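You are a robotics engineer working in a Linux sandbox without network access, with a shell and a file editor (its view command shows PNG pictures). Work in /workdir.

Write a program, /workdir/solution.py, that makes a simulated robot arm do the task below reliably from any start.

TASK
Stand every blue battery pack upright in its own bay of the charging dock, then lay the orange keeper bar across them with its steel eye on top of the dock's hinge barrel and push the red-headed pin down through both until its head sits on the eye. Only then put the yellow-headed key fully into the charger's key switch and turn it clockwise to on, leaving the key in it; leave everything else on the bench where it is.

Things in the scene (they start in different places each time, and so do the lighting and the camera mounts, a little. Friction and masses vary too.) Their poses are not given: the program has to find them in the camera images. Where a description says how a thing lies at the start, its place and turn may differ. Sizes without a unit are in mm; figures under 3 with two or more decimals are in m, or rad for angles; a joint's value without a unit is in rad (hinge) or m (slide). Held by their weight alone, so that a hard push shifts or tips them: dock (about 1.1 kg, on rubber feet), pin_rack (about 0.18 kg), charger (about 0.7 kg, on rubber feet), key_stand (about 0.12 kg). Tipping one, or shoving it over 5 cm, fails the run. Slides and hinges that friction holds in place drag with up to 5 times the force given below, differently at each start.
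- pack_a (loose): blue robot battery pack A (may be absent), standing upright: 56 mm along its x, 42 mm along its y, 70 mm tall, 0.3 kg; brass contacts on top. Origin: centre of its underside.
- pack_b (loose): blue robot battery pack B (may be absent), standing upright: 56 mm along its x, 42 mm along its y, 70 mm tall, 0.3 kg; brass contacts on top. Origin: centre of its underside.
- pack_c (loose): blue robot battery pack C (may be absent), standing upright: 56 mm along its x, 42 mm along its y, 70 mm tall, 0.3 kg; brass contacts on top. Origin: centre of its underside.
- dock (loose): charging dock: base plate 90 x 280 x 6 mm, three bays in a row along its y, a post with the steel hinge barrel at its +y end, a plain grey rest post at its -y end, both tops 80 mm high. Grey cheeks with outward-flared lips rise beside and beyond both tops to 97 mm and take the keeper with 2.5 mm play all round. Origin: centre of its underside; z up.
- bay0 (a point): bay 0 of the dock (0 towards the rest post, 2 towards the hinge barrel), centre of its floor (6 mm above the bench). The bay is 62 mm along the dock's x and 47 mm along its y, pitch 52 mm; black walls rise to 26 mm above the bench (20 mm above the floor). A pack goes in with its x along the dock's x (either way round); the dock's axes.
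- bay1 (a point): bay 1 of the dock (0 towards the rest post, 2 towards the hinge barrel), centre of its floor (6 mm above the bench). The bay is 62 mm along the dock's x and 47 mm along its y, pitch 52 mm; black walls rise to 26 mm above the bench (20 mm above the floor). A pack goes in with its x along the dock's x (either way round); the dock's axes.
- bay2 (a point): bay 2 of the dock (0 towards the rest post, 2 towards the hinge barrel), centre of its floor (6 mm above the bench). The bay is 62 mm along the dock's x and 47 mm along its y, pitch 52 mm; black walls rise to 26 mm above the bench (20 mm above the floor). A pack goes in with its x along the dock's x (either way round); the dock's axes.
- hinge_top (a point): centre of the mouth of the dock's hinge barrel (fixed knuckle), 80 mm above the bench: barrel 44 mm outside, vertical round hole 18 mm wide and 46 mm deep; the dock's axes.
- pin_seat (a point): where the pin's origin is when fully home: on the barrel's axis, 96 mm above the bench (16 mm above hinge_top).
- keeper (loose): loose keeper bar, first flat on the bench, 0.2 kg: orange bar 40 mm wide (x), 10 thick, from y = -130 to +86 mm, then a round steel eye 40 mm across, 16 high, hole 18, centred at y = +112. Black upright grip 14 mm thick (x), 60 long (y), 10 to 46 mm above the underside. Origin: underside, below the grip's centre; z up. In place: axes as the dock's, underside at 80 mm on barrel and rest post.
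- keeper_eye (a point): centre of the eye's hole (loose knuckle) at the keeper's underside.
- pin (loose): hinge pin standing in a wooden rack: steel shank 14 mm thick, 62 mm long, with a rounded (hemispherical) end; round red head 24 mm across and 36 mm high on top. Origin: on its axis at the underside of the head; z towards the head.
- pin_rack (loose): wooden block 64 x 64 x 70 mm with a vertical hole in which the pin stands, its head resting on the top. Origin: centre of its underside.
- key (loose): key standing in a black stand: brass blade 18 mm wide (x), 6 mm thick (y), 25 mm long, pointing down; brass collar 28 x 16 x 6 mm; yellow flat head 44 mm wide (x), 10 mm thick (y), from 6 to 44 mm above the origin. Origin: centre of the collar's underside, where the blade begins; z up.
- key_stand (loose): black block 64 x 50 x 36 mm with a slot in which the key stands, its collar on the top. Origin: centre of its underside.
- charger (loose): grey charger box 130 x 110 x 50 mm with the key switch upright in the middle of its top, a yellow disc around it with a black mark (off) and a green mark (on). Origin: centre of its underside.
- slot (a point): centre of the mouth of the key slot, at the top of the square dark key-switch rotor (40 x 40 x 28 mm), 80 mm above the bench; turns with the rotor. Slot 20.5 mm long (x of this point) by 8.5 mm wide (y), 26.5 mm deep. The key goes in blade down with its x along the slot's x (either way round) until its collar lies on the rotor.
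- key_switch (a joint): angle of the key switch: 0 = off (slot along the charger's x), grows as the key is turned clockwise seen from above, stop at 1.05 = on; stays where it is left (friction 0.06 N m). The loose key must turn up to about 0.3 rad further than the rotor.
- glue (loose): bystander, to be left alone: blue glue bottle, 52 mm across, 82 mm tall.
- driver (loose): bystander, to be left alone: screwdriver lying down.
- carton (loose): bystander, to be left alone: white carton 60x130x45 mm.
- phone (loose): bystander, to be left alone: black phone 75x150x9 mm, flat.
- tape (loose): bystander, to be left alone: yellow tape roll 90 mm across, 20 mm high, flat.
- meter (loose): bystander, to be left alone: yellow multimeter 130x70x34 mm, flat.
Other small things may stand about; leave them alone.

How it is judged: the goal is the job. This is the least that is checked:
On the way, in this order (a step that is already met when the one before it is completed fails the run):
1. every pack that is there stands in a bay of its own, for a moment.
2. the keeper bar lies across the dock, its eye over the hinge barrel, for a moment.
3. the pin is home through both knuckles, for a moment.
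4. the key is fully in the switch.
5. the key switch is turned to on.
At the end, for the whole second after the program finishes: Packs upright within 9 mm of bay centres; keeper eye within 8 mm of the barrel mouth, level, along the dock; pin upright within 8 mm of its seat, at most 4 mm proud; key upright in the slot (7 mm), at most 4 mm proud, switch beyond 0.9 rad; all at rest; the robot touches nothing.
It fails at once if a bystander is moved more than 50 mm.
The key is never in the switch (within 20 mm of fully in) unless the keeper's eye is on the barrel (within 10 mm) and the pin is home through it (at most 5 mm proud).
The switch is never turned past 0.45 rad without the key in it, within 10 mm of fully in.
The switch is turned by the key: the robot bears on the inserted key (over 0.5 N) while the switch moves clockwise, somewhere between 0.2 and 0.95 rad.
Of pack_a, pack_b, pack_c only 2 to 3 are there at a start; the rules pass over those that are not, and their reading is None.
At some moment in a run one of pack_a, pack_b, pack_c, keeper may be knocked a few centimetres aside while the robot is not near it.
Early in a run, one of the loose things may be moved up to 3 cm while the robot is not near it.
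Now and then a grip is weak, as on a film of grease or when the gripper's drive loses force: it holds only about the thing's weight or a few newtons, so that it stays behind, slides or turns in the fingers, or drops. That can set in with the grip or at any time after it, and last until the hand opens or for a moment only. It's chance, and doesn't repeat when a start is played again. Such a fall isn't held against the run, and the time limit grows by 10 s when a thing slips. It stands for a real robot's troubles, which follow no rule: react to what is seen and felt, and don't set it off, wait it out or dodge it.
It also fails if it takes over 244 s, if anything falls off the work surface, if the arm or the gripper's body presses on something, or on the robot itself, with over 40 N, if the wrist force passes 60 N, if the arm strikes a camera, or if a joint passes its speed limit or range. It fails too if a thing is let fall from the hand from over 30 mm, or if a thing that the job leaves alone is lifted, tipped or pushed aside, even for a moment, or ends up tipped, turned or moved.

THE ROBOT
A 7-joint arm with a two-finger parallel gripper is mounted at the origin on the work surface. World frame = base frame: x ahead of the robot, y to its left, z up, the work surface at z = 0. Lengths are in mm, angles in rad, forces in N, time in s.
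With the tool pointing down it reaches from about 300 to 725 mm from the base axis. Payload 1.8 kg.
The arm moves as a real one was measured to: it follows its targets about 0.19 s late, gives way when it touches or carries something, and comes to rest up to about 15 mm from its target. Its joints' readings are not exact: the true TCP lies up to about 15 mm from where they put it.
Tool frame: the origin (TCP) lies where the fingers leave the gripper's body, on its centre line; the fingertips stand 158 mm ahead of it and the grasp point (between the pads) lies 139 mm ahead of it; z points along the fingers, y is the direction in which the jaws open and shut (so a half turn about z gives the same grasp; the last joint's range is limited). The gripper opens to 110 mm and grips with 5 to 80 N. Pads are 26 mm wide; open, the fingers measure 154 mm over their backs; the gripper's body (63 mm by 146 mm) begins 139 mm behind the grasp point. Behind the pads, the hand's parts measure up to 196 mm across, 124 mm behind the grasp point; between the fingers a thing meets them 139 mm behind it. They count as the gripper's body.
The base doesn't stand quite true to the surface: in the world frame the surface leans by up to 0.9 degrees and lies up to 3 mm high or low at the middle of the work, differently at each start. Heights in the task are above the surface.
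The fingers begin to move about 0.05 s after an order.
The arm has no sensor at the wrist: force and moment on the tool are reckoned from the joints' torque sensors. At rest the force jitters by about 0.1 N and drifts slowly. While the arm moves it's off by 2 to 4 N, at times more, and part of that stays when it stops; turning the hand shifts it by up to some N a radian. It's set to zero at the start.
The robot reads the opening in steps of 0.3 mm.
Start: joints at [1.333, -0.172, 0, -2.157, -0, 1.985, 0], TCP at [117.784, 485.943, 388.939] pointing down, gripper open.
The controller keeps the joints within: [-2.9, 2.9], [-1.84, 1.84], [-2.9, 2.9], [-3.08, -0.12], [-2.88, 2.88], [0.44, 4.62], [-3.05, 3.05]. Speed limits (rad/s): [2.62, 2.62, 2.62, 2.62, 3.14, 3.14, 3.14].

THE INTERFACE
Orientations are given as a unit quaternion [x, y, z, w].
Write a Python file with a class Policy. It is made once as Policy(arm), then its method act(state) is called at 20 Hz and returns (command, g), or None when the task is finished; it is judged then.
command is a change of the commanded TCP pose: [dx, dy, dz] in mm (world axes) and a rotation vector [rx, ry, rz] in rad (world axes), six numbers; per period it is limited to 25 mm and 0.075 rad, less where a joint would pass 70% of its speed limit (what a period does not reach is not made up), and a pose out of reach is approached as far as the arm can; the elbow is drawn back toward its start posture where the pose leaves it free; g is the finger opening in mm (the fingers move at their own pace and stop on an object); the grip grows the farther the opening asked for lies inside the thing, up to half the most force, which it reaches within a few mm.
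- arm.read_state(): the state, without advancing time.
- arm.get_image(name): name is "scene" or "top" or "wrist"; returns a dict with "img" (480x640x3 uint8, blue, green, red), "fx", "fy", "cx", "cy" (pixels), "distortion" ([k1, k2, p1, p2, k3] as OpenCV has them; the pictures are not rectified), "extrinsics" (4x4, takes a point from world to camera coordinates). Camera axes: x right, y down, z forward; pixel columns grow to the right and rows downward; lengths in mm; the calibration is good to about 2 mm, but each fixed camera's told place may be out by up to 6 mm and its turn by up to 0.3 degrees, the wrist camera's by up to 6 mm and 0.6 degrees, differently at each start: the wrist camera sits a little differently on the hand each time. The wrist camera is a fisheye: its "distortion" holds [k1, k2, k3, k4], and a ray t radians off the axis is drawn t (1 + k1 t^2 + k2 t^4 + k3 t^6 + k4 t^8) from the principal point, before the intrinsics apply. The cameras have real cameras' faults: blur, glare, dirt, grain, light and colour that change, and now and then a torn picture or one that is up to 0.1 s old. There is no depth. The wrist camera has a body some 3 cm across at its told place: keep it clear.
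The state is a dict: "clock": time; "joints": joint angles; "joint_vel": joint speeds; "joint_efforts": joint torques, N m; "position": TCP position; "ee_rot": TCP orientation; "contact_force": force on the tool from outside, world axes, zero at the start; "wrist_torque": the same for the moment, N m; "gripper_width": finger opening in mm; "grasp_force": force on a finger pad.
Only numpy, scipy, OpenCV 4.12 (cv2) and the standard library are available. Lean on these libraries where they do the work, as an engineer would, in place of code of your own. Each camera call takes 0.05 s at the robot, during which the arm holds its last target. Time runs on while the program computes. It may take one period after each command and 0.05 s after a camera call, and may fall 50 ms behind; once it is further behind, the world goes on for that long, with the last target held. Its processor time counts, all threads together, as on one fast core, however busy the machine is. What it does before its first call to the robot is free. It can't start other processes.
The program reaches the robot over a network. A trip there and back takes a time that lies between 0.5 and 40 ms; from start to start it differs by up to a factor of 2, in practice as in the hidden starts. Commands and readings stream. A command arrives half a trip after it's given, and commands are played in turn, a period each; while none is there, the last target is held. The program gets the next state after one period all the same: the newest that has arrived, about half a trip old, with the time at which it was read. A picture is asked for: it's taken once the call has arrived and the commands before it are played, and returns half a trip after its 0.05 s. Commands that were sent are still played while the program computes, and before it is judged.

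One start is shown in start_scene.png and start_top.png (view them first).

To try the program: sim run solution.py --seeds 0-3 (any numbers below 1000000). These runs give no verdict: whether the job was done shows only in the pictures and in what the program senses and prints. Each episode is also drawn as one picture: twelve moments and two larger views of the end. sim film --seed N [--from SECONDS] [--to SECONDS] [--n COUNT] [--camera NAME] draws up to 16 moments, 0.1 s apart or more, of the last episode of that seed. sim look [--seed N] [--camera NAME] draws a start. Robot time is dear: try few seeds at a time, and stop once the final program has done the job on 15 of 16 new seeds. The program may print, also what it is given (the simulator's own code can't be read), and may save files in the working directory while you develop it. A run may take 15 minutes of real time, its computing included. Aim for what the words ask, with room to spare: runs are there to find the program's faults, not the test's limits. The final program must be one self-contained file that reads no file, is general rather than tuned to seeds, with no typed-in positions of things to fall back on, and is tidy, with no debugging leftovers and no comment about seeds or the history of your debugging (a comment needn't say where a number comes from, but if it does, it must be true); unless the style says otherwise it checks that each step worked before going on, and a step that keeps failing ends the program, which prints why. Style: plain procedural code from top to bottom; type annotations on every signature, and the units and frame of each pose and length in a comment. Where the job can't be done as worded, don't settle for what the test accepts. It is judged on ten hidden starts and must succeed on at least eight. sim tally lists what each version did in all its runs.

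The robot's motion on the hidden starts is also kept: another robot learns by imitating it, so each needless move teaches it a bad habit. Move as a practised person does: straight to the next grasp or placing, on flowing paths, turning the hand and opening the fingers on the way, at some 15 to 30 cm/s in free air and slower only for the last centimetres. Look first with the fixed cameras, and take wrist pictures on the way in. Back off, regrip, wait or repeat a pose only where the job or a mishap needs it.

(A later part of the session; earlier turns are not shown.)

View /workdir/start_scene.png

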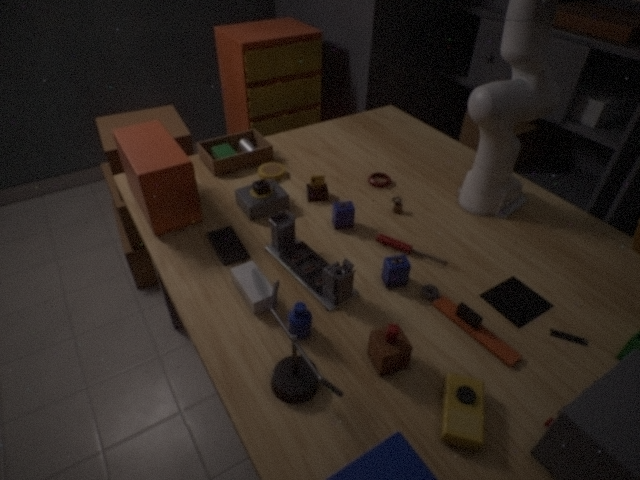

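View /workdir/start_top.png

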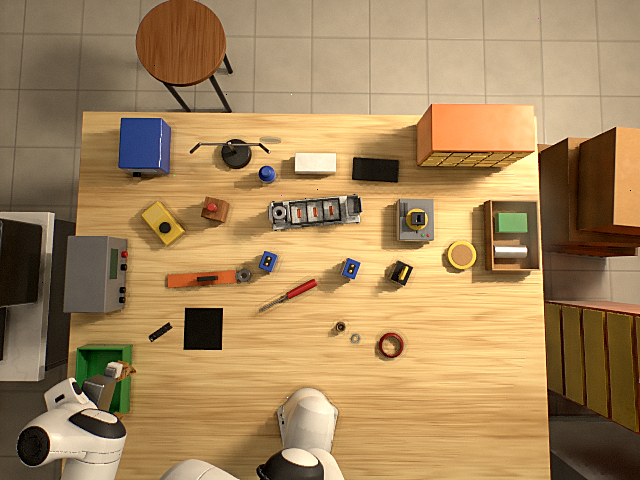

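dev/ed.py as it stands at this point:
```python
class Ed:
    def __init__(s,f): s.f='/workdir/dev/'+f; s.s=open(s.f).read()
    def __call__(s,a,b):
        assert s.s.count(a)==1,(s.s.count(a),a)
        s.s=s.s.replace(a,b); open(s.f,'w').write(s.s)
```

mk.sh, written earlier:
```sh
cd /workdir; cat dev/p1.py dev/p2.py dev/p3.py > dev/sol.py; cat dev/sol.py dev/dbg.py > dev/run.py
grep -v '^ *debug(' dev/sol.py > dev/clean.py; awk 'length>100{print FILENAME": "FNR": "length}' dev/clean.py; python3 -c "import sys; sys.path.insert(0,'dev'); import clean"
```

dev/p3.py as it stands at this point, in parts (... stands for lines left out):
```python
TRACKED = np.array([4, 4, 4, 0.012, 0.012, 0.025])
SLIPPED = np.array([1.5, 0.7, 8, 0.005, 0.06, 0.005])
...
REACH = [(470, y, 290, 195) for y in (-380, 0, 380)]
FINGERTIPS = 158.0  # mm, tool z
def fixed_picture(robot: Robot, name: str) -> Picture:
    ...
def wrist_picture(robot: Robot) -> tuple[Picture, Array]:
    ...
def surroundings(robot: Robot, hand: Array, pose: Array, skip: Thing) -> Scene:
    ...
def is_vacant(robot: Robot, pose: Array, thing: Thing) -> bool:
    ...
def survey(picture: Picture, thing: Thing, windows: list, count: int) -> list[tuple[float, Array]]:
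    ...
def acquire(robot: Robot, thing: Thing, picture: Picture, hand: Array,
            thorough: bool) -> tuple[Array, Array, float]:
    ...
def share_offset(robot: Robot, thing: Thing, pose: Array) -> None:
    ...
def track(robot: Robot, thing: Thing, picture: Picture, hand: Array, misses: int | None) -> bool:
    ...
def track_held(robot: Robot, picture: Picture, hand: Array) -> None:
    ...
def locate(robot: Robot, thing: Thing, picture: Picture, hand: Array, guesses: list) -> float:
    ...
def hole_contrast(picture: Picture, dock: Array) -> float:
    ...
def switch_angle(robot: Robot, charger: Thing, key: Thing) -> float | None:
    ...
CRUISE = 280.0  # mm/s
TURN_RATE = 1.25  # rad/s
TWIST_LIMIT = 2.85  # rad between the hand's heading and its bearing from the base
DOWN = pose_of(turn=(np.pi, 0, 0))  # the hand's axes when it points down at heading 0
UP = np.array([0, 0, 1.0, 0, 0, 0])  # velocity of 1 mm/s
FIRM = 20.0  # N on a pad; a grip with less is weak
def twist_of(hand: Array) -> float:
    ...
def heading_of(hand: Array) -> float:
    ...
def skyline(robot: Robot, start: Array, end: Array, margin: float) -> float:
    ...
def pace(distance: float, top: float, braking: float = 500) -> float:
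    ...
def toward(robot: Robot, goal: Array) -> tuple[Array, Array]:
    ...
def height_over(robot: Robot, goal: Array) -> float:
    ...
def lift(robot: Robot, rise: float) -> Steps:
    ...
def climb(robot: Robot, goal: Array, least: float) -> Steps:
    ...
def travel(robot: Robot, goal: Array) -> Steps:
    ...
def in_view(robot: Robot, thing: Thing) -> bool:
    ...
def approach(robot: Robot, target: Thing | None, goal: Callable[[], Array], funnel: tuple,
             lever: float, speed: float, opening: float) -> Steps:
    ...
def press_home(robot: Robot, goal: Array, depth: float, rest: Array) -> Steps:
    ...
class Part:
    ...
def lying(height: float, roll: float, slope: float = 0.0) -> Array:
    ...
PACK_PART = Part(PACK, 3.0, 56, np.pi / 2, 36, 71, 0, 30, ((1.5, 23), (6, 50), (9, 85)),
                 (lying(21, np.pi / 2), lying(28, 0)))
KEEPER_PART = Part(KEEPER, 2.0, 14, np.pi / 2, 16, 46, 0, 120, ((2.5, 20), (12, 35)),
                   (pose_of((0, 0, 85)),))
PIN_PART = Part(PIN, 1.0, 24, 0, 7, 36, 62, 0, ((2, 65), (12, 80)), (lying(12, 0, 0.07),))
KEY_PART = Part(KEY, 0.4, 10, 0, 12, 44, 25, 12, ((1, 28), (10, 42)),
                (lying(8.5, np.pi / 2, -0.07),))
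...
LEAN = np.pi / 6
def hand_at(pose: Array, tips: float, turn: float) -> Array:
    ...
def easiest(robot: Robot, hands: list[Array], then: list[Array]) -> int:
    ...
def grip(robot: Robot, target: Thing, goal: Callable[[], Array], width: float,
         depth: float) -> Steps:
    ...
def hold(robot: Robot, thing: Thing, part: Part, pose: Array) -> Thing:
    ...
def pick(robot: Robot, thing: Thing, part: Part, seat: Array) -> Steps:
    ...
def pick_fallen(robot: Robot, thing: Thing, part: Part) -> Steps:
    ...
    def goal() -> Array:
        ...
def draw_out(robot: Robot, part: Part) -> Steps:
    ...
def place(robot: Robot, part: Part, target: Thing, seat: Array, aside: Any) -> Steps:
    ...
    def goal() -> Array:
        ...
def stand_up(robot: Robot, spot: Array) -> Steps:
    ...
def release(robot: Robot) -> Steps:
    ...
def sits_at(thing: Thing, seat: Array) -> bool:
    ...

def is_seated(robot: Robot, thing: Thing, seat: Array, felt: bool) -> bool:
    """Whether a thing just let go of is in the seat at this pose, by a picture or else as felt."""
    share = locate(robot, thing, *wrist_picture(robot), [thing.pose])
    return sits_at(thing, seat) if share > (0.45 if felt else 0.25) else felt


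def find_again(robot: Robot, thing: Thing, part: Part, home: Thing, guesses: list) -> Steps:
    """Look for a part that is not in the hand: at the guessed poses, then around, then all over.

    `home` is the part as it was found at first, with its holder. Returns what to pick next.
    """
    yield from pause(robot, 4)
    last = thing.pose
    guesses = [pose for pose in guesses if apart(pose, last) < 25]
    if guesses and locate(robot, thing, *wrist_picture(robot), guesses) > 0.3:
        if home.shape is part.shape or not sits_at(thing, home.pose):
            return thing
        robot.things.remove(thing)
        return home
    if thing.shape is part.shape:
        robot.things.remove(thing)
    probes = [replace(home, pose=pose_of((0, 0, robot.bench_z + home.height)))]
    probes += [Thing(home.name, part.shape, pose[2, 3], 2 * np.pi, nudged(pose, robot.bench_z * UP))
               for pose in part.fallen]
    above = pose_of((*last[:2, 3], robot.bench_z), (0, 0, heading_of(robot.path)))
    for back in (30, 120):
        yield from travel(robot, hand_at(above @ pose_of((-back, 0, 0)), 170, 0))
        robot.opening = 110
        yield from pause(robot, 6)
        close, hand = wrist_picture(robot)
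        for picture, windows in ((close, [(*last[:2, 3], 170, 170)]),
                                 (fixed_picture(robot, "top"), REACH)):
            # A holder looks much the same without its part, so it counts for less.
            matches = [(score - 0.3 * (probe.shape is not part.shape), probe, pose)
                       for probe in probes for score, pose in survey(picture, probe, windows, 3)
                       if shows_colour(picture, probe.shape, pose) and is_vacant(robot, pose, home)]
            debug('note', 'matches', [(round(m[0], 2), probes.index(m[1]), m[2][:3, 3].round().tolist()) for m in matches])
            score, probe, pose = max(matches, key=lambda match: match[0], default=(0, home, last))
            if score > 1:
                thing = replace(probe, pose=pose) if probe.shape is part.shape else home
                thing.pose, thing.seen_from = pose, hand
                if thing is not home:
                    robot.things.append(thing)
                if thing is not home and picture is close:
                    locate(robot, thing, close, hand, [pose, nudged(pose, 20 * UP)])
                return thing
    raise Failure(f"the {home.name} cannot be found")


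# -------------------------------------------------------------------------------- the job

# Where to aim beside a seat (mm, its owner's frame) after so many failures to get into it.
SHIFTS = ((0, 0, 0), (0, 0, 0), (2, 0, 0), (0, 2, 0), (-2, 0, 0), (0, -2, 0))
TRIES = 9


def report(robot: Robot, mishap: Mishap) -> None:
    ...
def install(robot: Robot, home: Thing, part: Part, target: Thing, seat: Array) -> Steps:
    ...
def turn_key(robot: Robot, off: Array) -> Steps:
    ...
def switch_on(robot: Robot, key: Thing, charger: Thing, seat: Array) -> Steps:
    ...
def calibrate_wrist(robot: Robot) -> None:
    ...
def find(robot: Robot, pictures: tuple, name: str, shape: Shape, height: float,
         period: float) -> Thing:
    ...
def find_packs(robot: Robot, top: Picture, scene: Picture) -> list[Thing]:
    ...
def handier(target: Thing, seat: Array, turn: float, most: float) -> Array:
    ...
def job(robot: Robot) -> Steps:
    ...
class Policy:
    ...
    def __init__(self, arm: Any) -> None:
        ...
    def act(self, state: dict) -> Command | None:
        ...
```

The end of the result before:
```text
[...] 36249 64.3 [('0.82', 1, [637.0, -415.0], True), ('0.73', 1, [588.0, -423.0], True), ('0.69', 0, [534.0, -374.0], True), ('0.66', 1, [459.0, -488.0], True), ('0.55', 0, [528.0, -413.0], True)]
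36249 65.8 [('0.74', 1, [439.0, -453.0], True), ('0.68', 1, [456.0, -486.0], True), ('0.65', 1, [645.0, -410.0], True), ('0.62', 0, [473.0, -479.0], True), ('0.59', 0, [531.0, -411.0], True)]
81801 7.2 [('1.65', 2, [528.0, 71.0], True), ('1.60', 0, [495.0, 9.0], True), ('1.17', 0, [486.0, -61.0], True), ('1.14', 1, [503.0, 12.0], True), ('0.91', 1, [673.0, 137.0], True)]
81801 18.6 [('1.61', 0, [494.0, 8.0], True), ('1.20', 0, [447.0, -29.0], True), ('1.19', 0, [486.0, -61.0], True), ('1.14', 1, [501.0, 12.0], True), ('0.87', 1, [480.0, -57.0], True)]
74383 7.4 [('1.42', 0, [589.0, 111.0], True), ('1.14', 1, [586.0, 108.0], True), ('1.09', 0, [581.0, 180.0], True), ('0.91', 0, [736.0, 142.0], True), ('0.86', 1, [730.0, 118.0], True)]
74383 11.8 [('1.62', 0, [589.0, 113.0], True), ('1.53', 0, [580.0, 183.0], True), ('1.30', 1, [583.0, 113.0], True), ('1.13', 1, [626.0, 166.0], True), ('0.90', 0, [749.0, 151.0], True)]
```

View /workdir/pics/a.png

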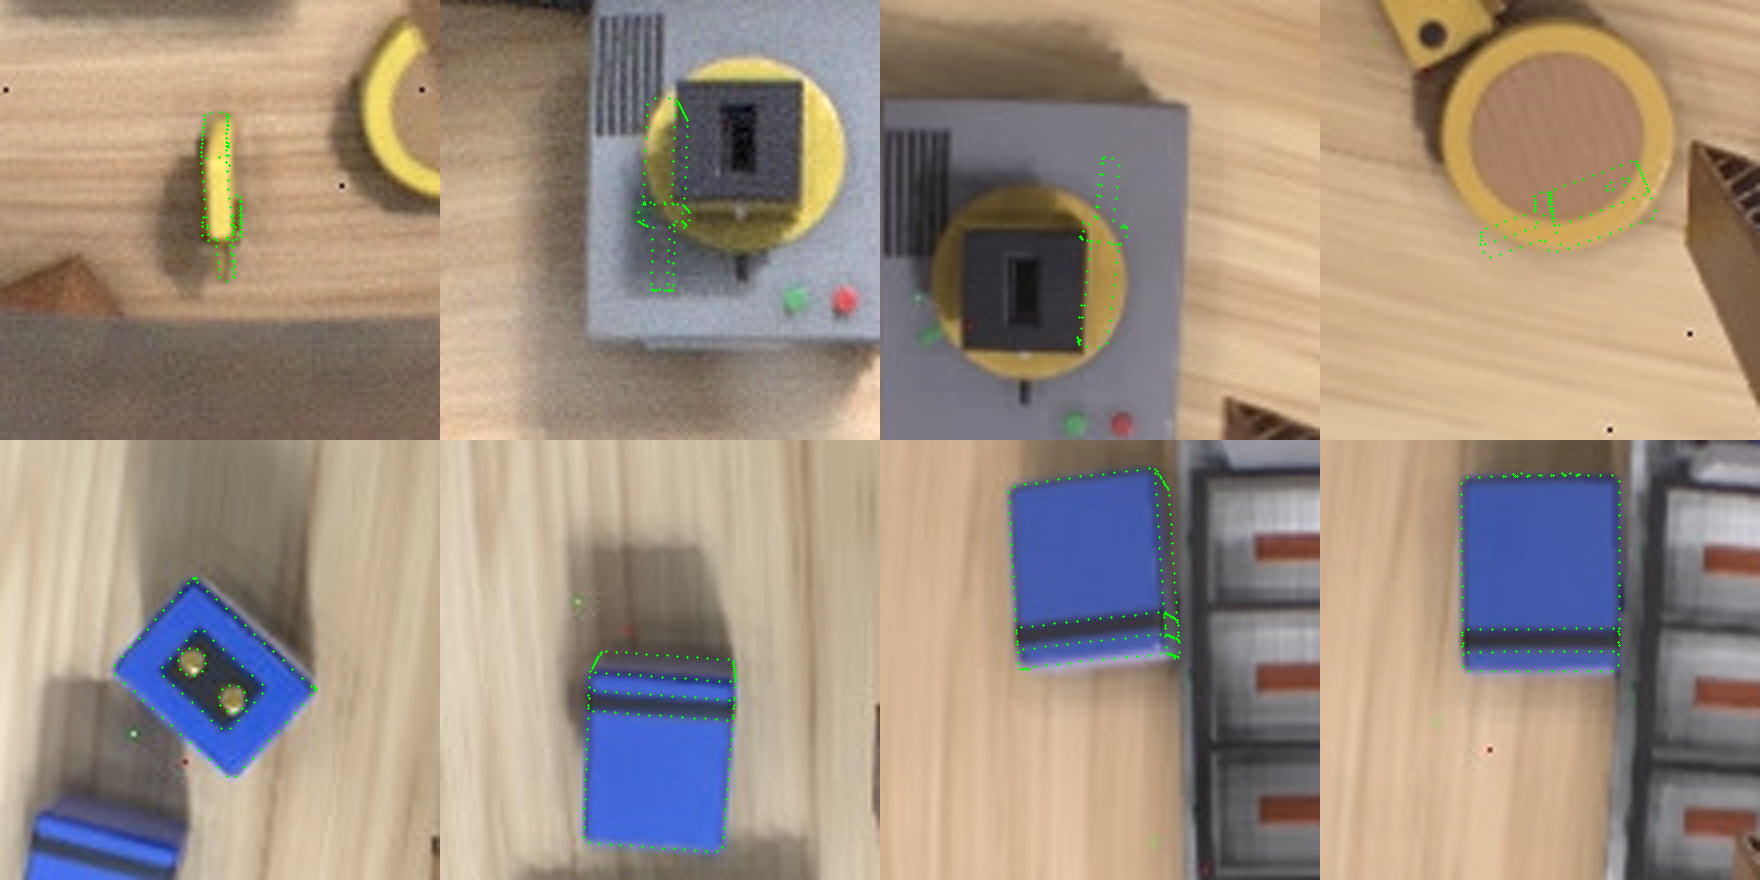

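```bash
cd /workdir && python3 - <<'E'
import sys; sys.path.insert(0,'dev'); from ed import Ed
r=Ed('p1.py')
r("(7.5, 15.5), BLACK, 0.3))","(7.5, 15.5), BLACK, 0.5))")
r=Ed('p3.py')
a=r.s.index("def find_again"); b=r.s.index("# -------------------------------------------------------------------------------- the job")
r(r.s[a:b],'''def strays(robot: Robot, picture: Picture, windows: list, part: Part,
           home: Thing) -> list[tuple[float, Shape, Array]]:
    """What in the windows may be a lost part, standing as at `home` or fallen: score, shape, pose."""
    probes = [replace(home, pose=upright(home.pose))]
    probes += [Thing(home.name, part.shape, 2 * np.pi, nudged(pose, robot.bench_z * UP))
               for pose in part.fallen]
    known = [(thing.shape, thing.pose) for thing in robot.things if thing is not home]
    eye, hue, found = picture.camera[:3, 3], unit(OPPONENT @ part.shape.colour[0]), []
    for probe in probes:
        for score, pose in survey(picture, probe, windows, 5):
            expected = cast_all(known, eye, unit(apply(pose, part.shape.centre[:1]) - eye))[1][0]
            if shows_colour(picture, part.shape, pose) and unit(OPPONENT @ expected) @ hue < 0.97:
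                # A holder looks much the same without its part, so it counts for less.
                found.append((score - 0.5 * (probe.shape is not part.shape), probe.shape, pose))
    debug('note', 'matches', [(round(m[0], 2), m[2][:3, 3].round().tolist()) for m in sorted(found, key=lambda m: -m[0])[:4]])
    return found


def find_again(robot: Robot, thing: Thing, part: Part, home: Thing, guesses: list) -> Steps:
    """Look for a part that is not in the hand: at the guessed poses, then around, then all over.

    `home` is the part as it was found at first, with its holder. Returns what to pick next.
    """
    yield from pause(robot, 4)
    guesses = [pose for pose in guesses if apart(pose, thing.pose) < 25]
    if guesses and locate(robot, thing, *wrist_picture(robot), guesses):
        if home.shape is part.shape or not sits_at(thing, home.pose):
            return thing
        robot.things.remove(thing)
        return home
    if thing.shape is part.shape:
        robot.things.remove(thing)

    above = pose_of((*thing.pose[:2, 3], robot.bench_z), (0, 0, heading_of(robot.path)))
    for back, least in ((30, 1.1), (130, 0.65)):
        yield from travel(robot, hand_at(above @ pose_of((-back, 0, 0)), 170, 0))
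        robot.opening = 110
        yield from pause(robot, 6)
        picture, hand = wrist_picture(robot)
        matches = [(*match, picture) for match in
                   strays(robot, picture, [(*thing.pose[:2, 3], 190, 190)], part, home)]
        if all(match[0] < 1.1 for match in matches):
            top = fixed_picture(robot, "top")
            matches += [(score - 0.1, *rest, top)
                        for score, *rest in strays(robot, top, REACH, part, home)]
        if any(match[0] > least for match in matches):
            break
    else:
        raise Failure(f"the {home.name} cannot be found")
    _, shape, pose, source = max(matches, key=lambda match: match[0])
    if shape is not part.shape:
        home.pose = pose
        return home
    thing = replace(home, shape=shape, pose=pose, seen_from=hand)
    robot.things.append(thing)
    sight = np.r_[(source.camera - pose)[:3, 3], 0, 0, 0]  # on top of something, it would be nearer
    locate(robot, thing, picture, hand,
           [nudged(pose, sight * rise / sight[2]) for rise in (0, 22, 48)], True)
    return thing


''')
E
cat >> dev/inj.py <<'E'
install0 = install
def install(robot, home, part, *a):
    if home.name in SKIP: return home
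    try: return (yield from install0(robot, home, part, *a))
    except Failure as f:
        if home.name != 'pin' or robot.held: raise
        print('FAILED', f)
E
cat > dev/ri.sh <<'E'
cd /workdir; sh dev/mk.sh; (cat dev/run.py; echo "DROPS=dict($2); SKIP='$3'"; cat dev/inj.py) > dev/runi.py; sim run dev/runi.py --seeds $1 | grep -v -e ' found ' -e 'fingers 0'
E
sh dev/ri.sh 7-8 keeper=50,pin=70,key=60 pack
```

```text
dev/clean.py: 1298: 102
seed 7: ran (30.02 s, 5.14 s of it while the program computed)
  peaks (forces smoothed over 0.04 s; joint_speed as a share of its limit): {'wrist_N': 5.34, 'joint_speed': 0.6}
  printed:
    4.0 grip keeper [  0.6  -1.4 173.1] 12.2 40
    5.2 INJECT drop keeper
    5.7 s: the keeper slipped out of the fingers.
    7.0 note matches [(0.64, [418.0, -21.0, 84.0]), (0.64, [520.0, 121.0, 7.0]), (0.59, [569.0, 108.0, 4.0]), (0.49, [398.0, -77.0, 4.0])]
    7.0 note matches [(0.68, [267.0, -70.0, 85.0]), (0.64, [373.0, 76.0, 85.0]), (0.63, [259.0, -67.0, 4.0]), (0.6, [310.0, -56.0, 4.0])]
    8.7 note matches [(0.72, [567.0, 113.0, 3.0]), (0.67, [513.0, 122.0, 6.0]), (0.57, [569.0, 116.0, 84.0]), (0.51, [426.0, 59.0, 85.0])]
    8.7 note matches [(0.66, [313.0, -141.0, 85.0]), (0.62, [242.0, -123.0, 85.0]), (0.62, [349.0, -122.0, 4.0]), (0.61, [221.0, -134.0, 4.0])]
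    8.7 note locate keeper 0.27 [ 1.4  1.9 30.3  1.6 -0.7 -0.4]
    12.9 grip keeper [  0.1  -0.8 171.1] 7.9 40
    13.0 s: the fingers closed to 8 mm instead of 14.
    14.4 note matches [(0.73, [370.0, 98.0, 85.0]), (0.73, [568.0, 115.0, 4.0]), (0.73, [382.0, 81.0, 4.0]), (0.67, [516.0, 123.0, 6.0])]
    14.4 note matches [(0.66, [301.0, -536.0, 85.0]), (0.65, [623.0, 64.0, 85.0]), (0.65, [657.0, 250.0, 4.0]), (0.63, [637.0, 75.0, 4.0])]
    16.0 note matches [(0.69, [569.0, 116.0, 4.0]), (0.61, [578.0, 106.0, 86.0]), (0.61, [512.0, 127.0, 3.0]), (0.46, [376.0, 77.0, 4.0])]
    16.0 note matches [(0.7, [503.0, 126.0, 84.0]), (0.68, [509.0, 135.0, 4.0]), (0.64, [326.0, 77.0, 4.0]), (0.63, [622.0, 65.0, 85.0])]
    16.0 note locate keeper 0.24 [ 0.6  0.1  0.4  2.  -2.3 -0. ]
    18.9 s: the keeper is not where it was.
    20.1 note matches [(0.76, [392.0, 101.0, 83.0]), (0.73, [382.0, 81.0, 4.0]), (0.71, [568.0, 114.0, 3.0]), (0.68, [516.0, 123.0, 7.0])]
    20.1 note matches [(0.65, [301.0, -535.0, 85.0]), (0.63, [636.0, 76.0, 4.0]), (0.59, [586.0, -12.0, 85.0]), (0.58, [310.0, 73.0, 85.0])]
    22.0 note matches [(0.67, [569.0, 114.0, 2.0]), (0.6, [519.0, 132.0, 4.0]), (0.54, [579.0, 106.0, 87.0]), (0.47, [382.0, 77.0, 4.0])]
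    22.0 note matches [(0.72, [509.0, 135.0, 5.0]), (0.71, [505.0, 124.0, 84.0]), (0.63, [326.0, 77.0, 4.0]), (0.62, [622.0, 66.0, 85.0])]
    22.0 note locate keeper 0.26 [ 0.5  0.2 -0.6  1.  -1.1  0. ]
    24.9 s: the keeper is not where it was.
    26.1 note matches [(0.76, [392.0, 101.0, 83.0]), (0.73, [382.0, 81.0, 4.0]), (0.7, [568.0, 114.0, 4.0]), (0.69, [516.0, 123.0, 6.0])]
    26.1 note matches [(0.66, [301.0, -534.0, 85.0]), (0.65, [647.0, 244.0, 86.0]), (0.63, [636.0, 76.0, 4.0]), (0.58, [310.0, 73.0, 85.0])]
    27.9 note matches [(0.65, [569.0, 114.0, 3.0]), (0.61, [518.0, 131.0, 4.0]), (0.55, [582.0, 104.0, 87.0]), (0.46, [381.0, 77.0, 3.0])]
    27.9 note matches [(0.66, [301.0, -532.0, 85.0]), (0.66, [508.0, 133.0, 4.0]), (0.65, [499.0, 119.0, 85.0]), (0.64, [326.0, 77.0, 4.0])]
    Stopped: the keeper cannot be found.
    /workdir/data/run_81801.pkl
seed 8: ran (60.59 s, 1.64 s of it while the program computed)
  peaks (forces smoothed over 0.04 s; joint_speed as a share of its limit): {'wrist_N': 8.13, 'joint_speed': 0.67}
  printed:
    3.9 grip keeper [  1.1   0.7 170.5] 12.0 40
    4.9 INJECT drop keeper
    5.4 s: the keeper slipped out of the fingers.
    6.8 note matches [(1.25, [546.0, 211.0, 4.0]), (0.55, [321.0, -9.0, 4.0]), (0.54, [459.0, 34.0, 85.0]), (0.52, [533.0, 201.0, 84.0])]
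    6.8 note locate keeper 0.63 [ 0.1 -0.3 -0.7 -0.2 -0.4 -0.1]
    9.3 grip keeper [  0.7   0.2 171.1] 12.0 40
    12.8 placed ('keeper', array([  0.6,   0. , 171.1])) True -2.78
    13.0 note locate keeper 0.79 [ 0.3  0.3 -0.2 -0.2 -0.4  0. ]
    16.9 grip pin [  0.3   0.6 161.7] 20.9 40
    18.2 INJECT drop pin
    18.7 s: the pin slipped out of the fingers.
    20.2 note matches [(0.98, [354.0, 21.0, 18.0]), (0.93, [394.0, -48.0, 17.0]), (0.74, [473.0, -255.0, 17.0]), (0.69, [356.0, -14.0, 17.0])]
    20.2 note matches [(1.17, [455.0, -262.0, 17.0]), (0.99, [488.0, -274.0, 17.0]), (0.74, [485.0, 579.0, 17.0]), (0.72, [648.0, 10.0, 17.0])]
    21.8 note matches [(1.06, [393.0, -69.0, 17.0]), (0.96, [463.0, -267.0, 17.0]), (0.72, [403.0, -34.0, 18.0]), (0.67, [377.0, 2.0, 18.0])]
    21.8 note matches [(1.25, [346.0, 16.0, 17.0]), (1.0, [488.0, -274.0, 17.0]), (0.99, [455.0, -261.0, 18.0]), (0.77, [486.0, 579.0, 17.0])]
    21.8 note locate pin 0.25 [ 3.4  4.9 -2.4  0.   0.1  0.7]
    21.8 note merits [ 0.5 -1.6  0.4  0.1 -0.2 -0.5]
    25.2 grip pin [-18.3  -1.8 159.3] 21.5 41
    36.2 s: the pin caught 64 mm short of its place.
    39.8 s: the pin caught 44 mm short of its place.
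    43.0 s: the pin caught 43 mm short of its place.
    46.2 s: the pin caught 42 mm short of its place.
    49.5 s: the pin caught 42 mm short of its place.
    52.8 s: the pin caught 41 mm short of its place.
    56.0 s: the pin caught 42 mm short of its place.
    59.3 s: the pin caught 42 mm short of its place.
    Stopped: the pin could not be put in its place; at the last try the pin caught 42 mm short of its place.
    /workdir/data/run_74383.pkl
seed 7 drawn, picture: /workdir/pics/film_33_7.png
seed 8 drawn, picture: /workdir/pics/film_33_8.png
2 run
```

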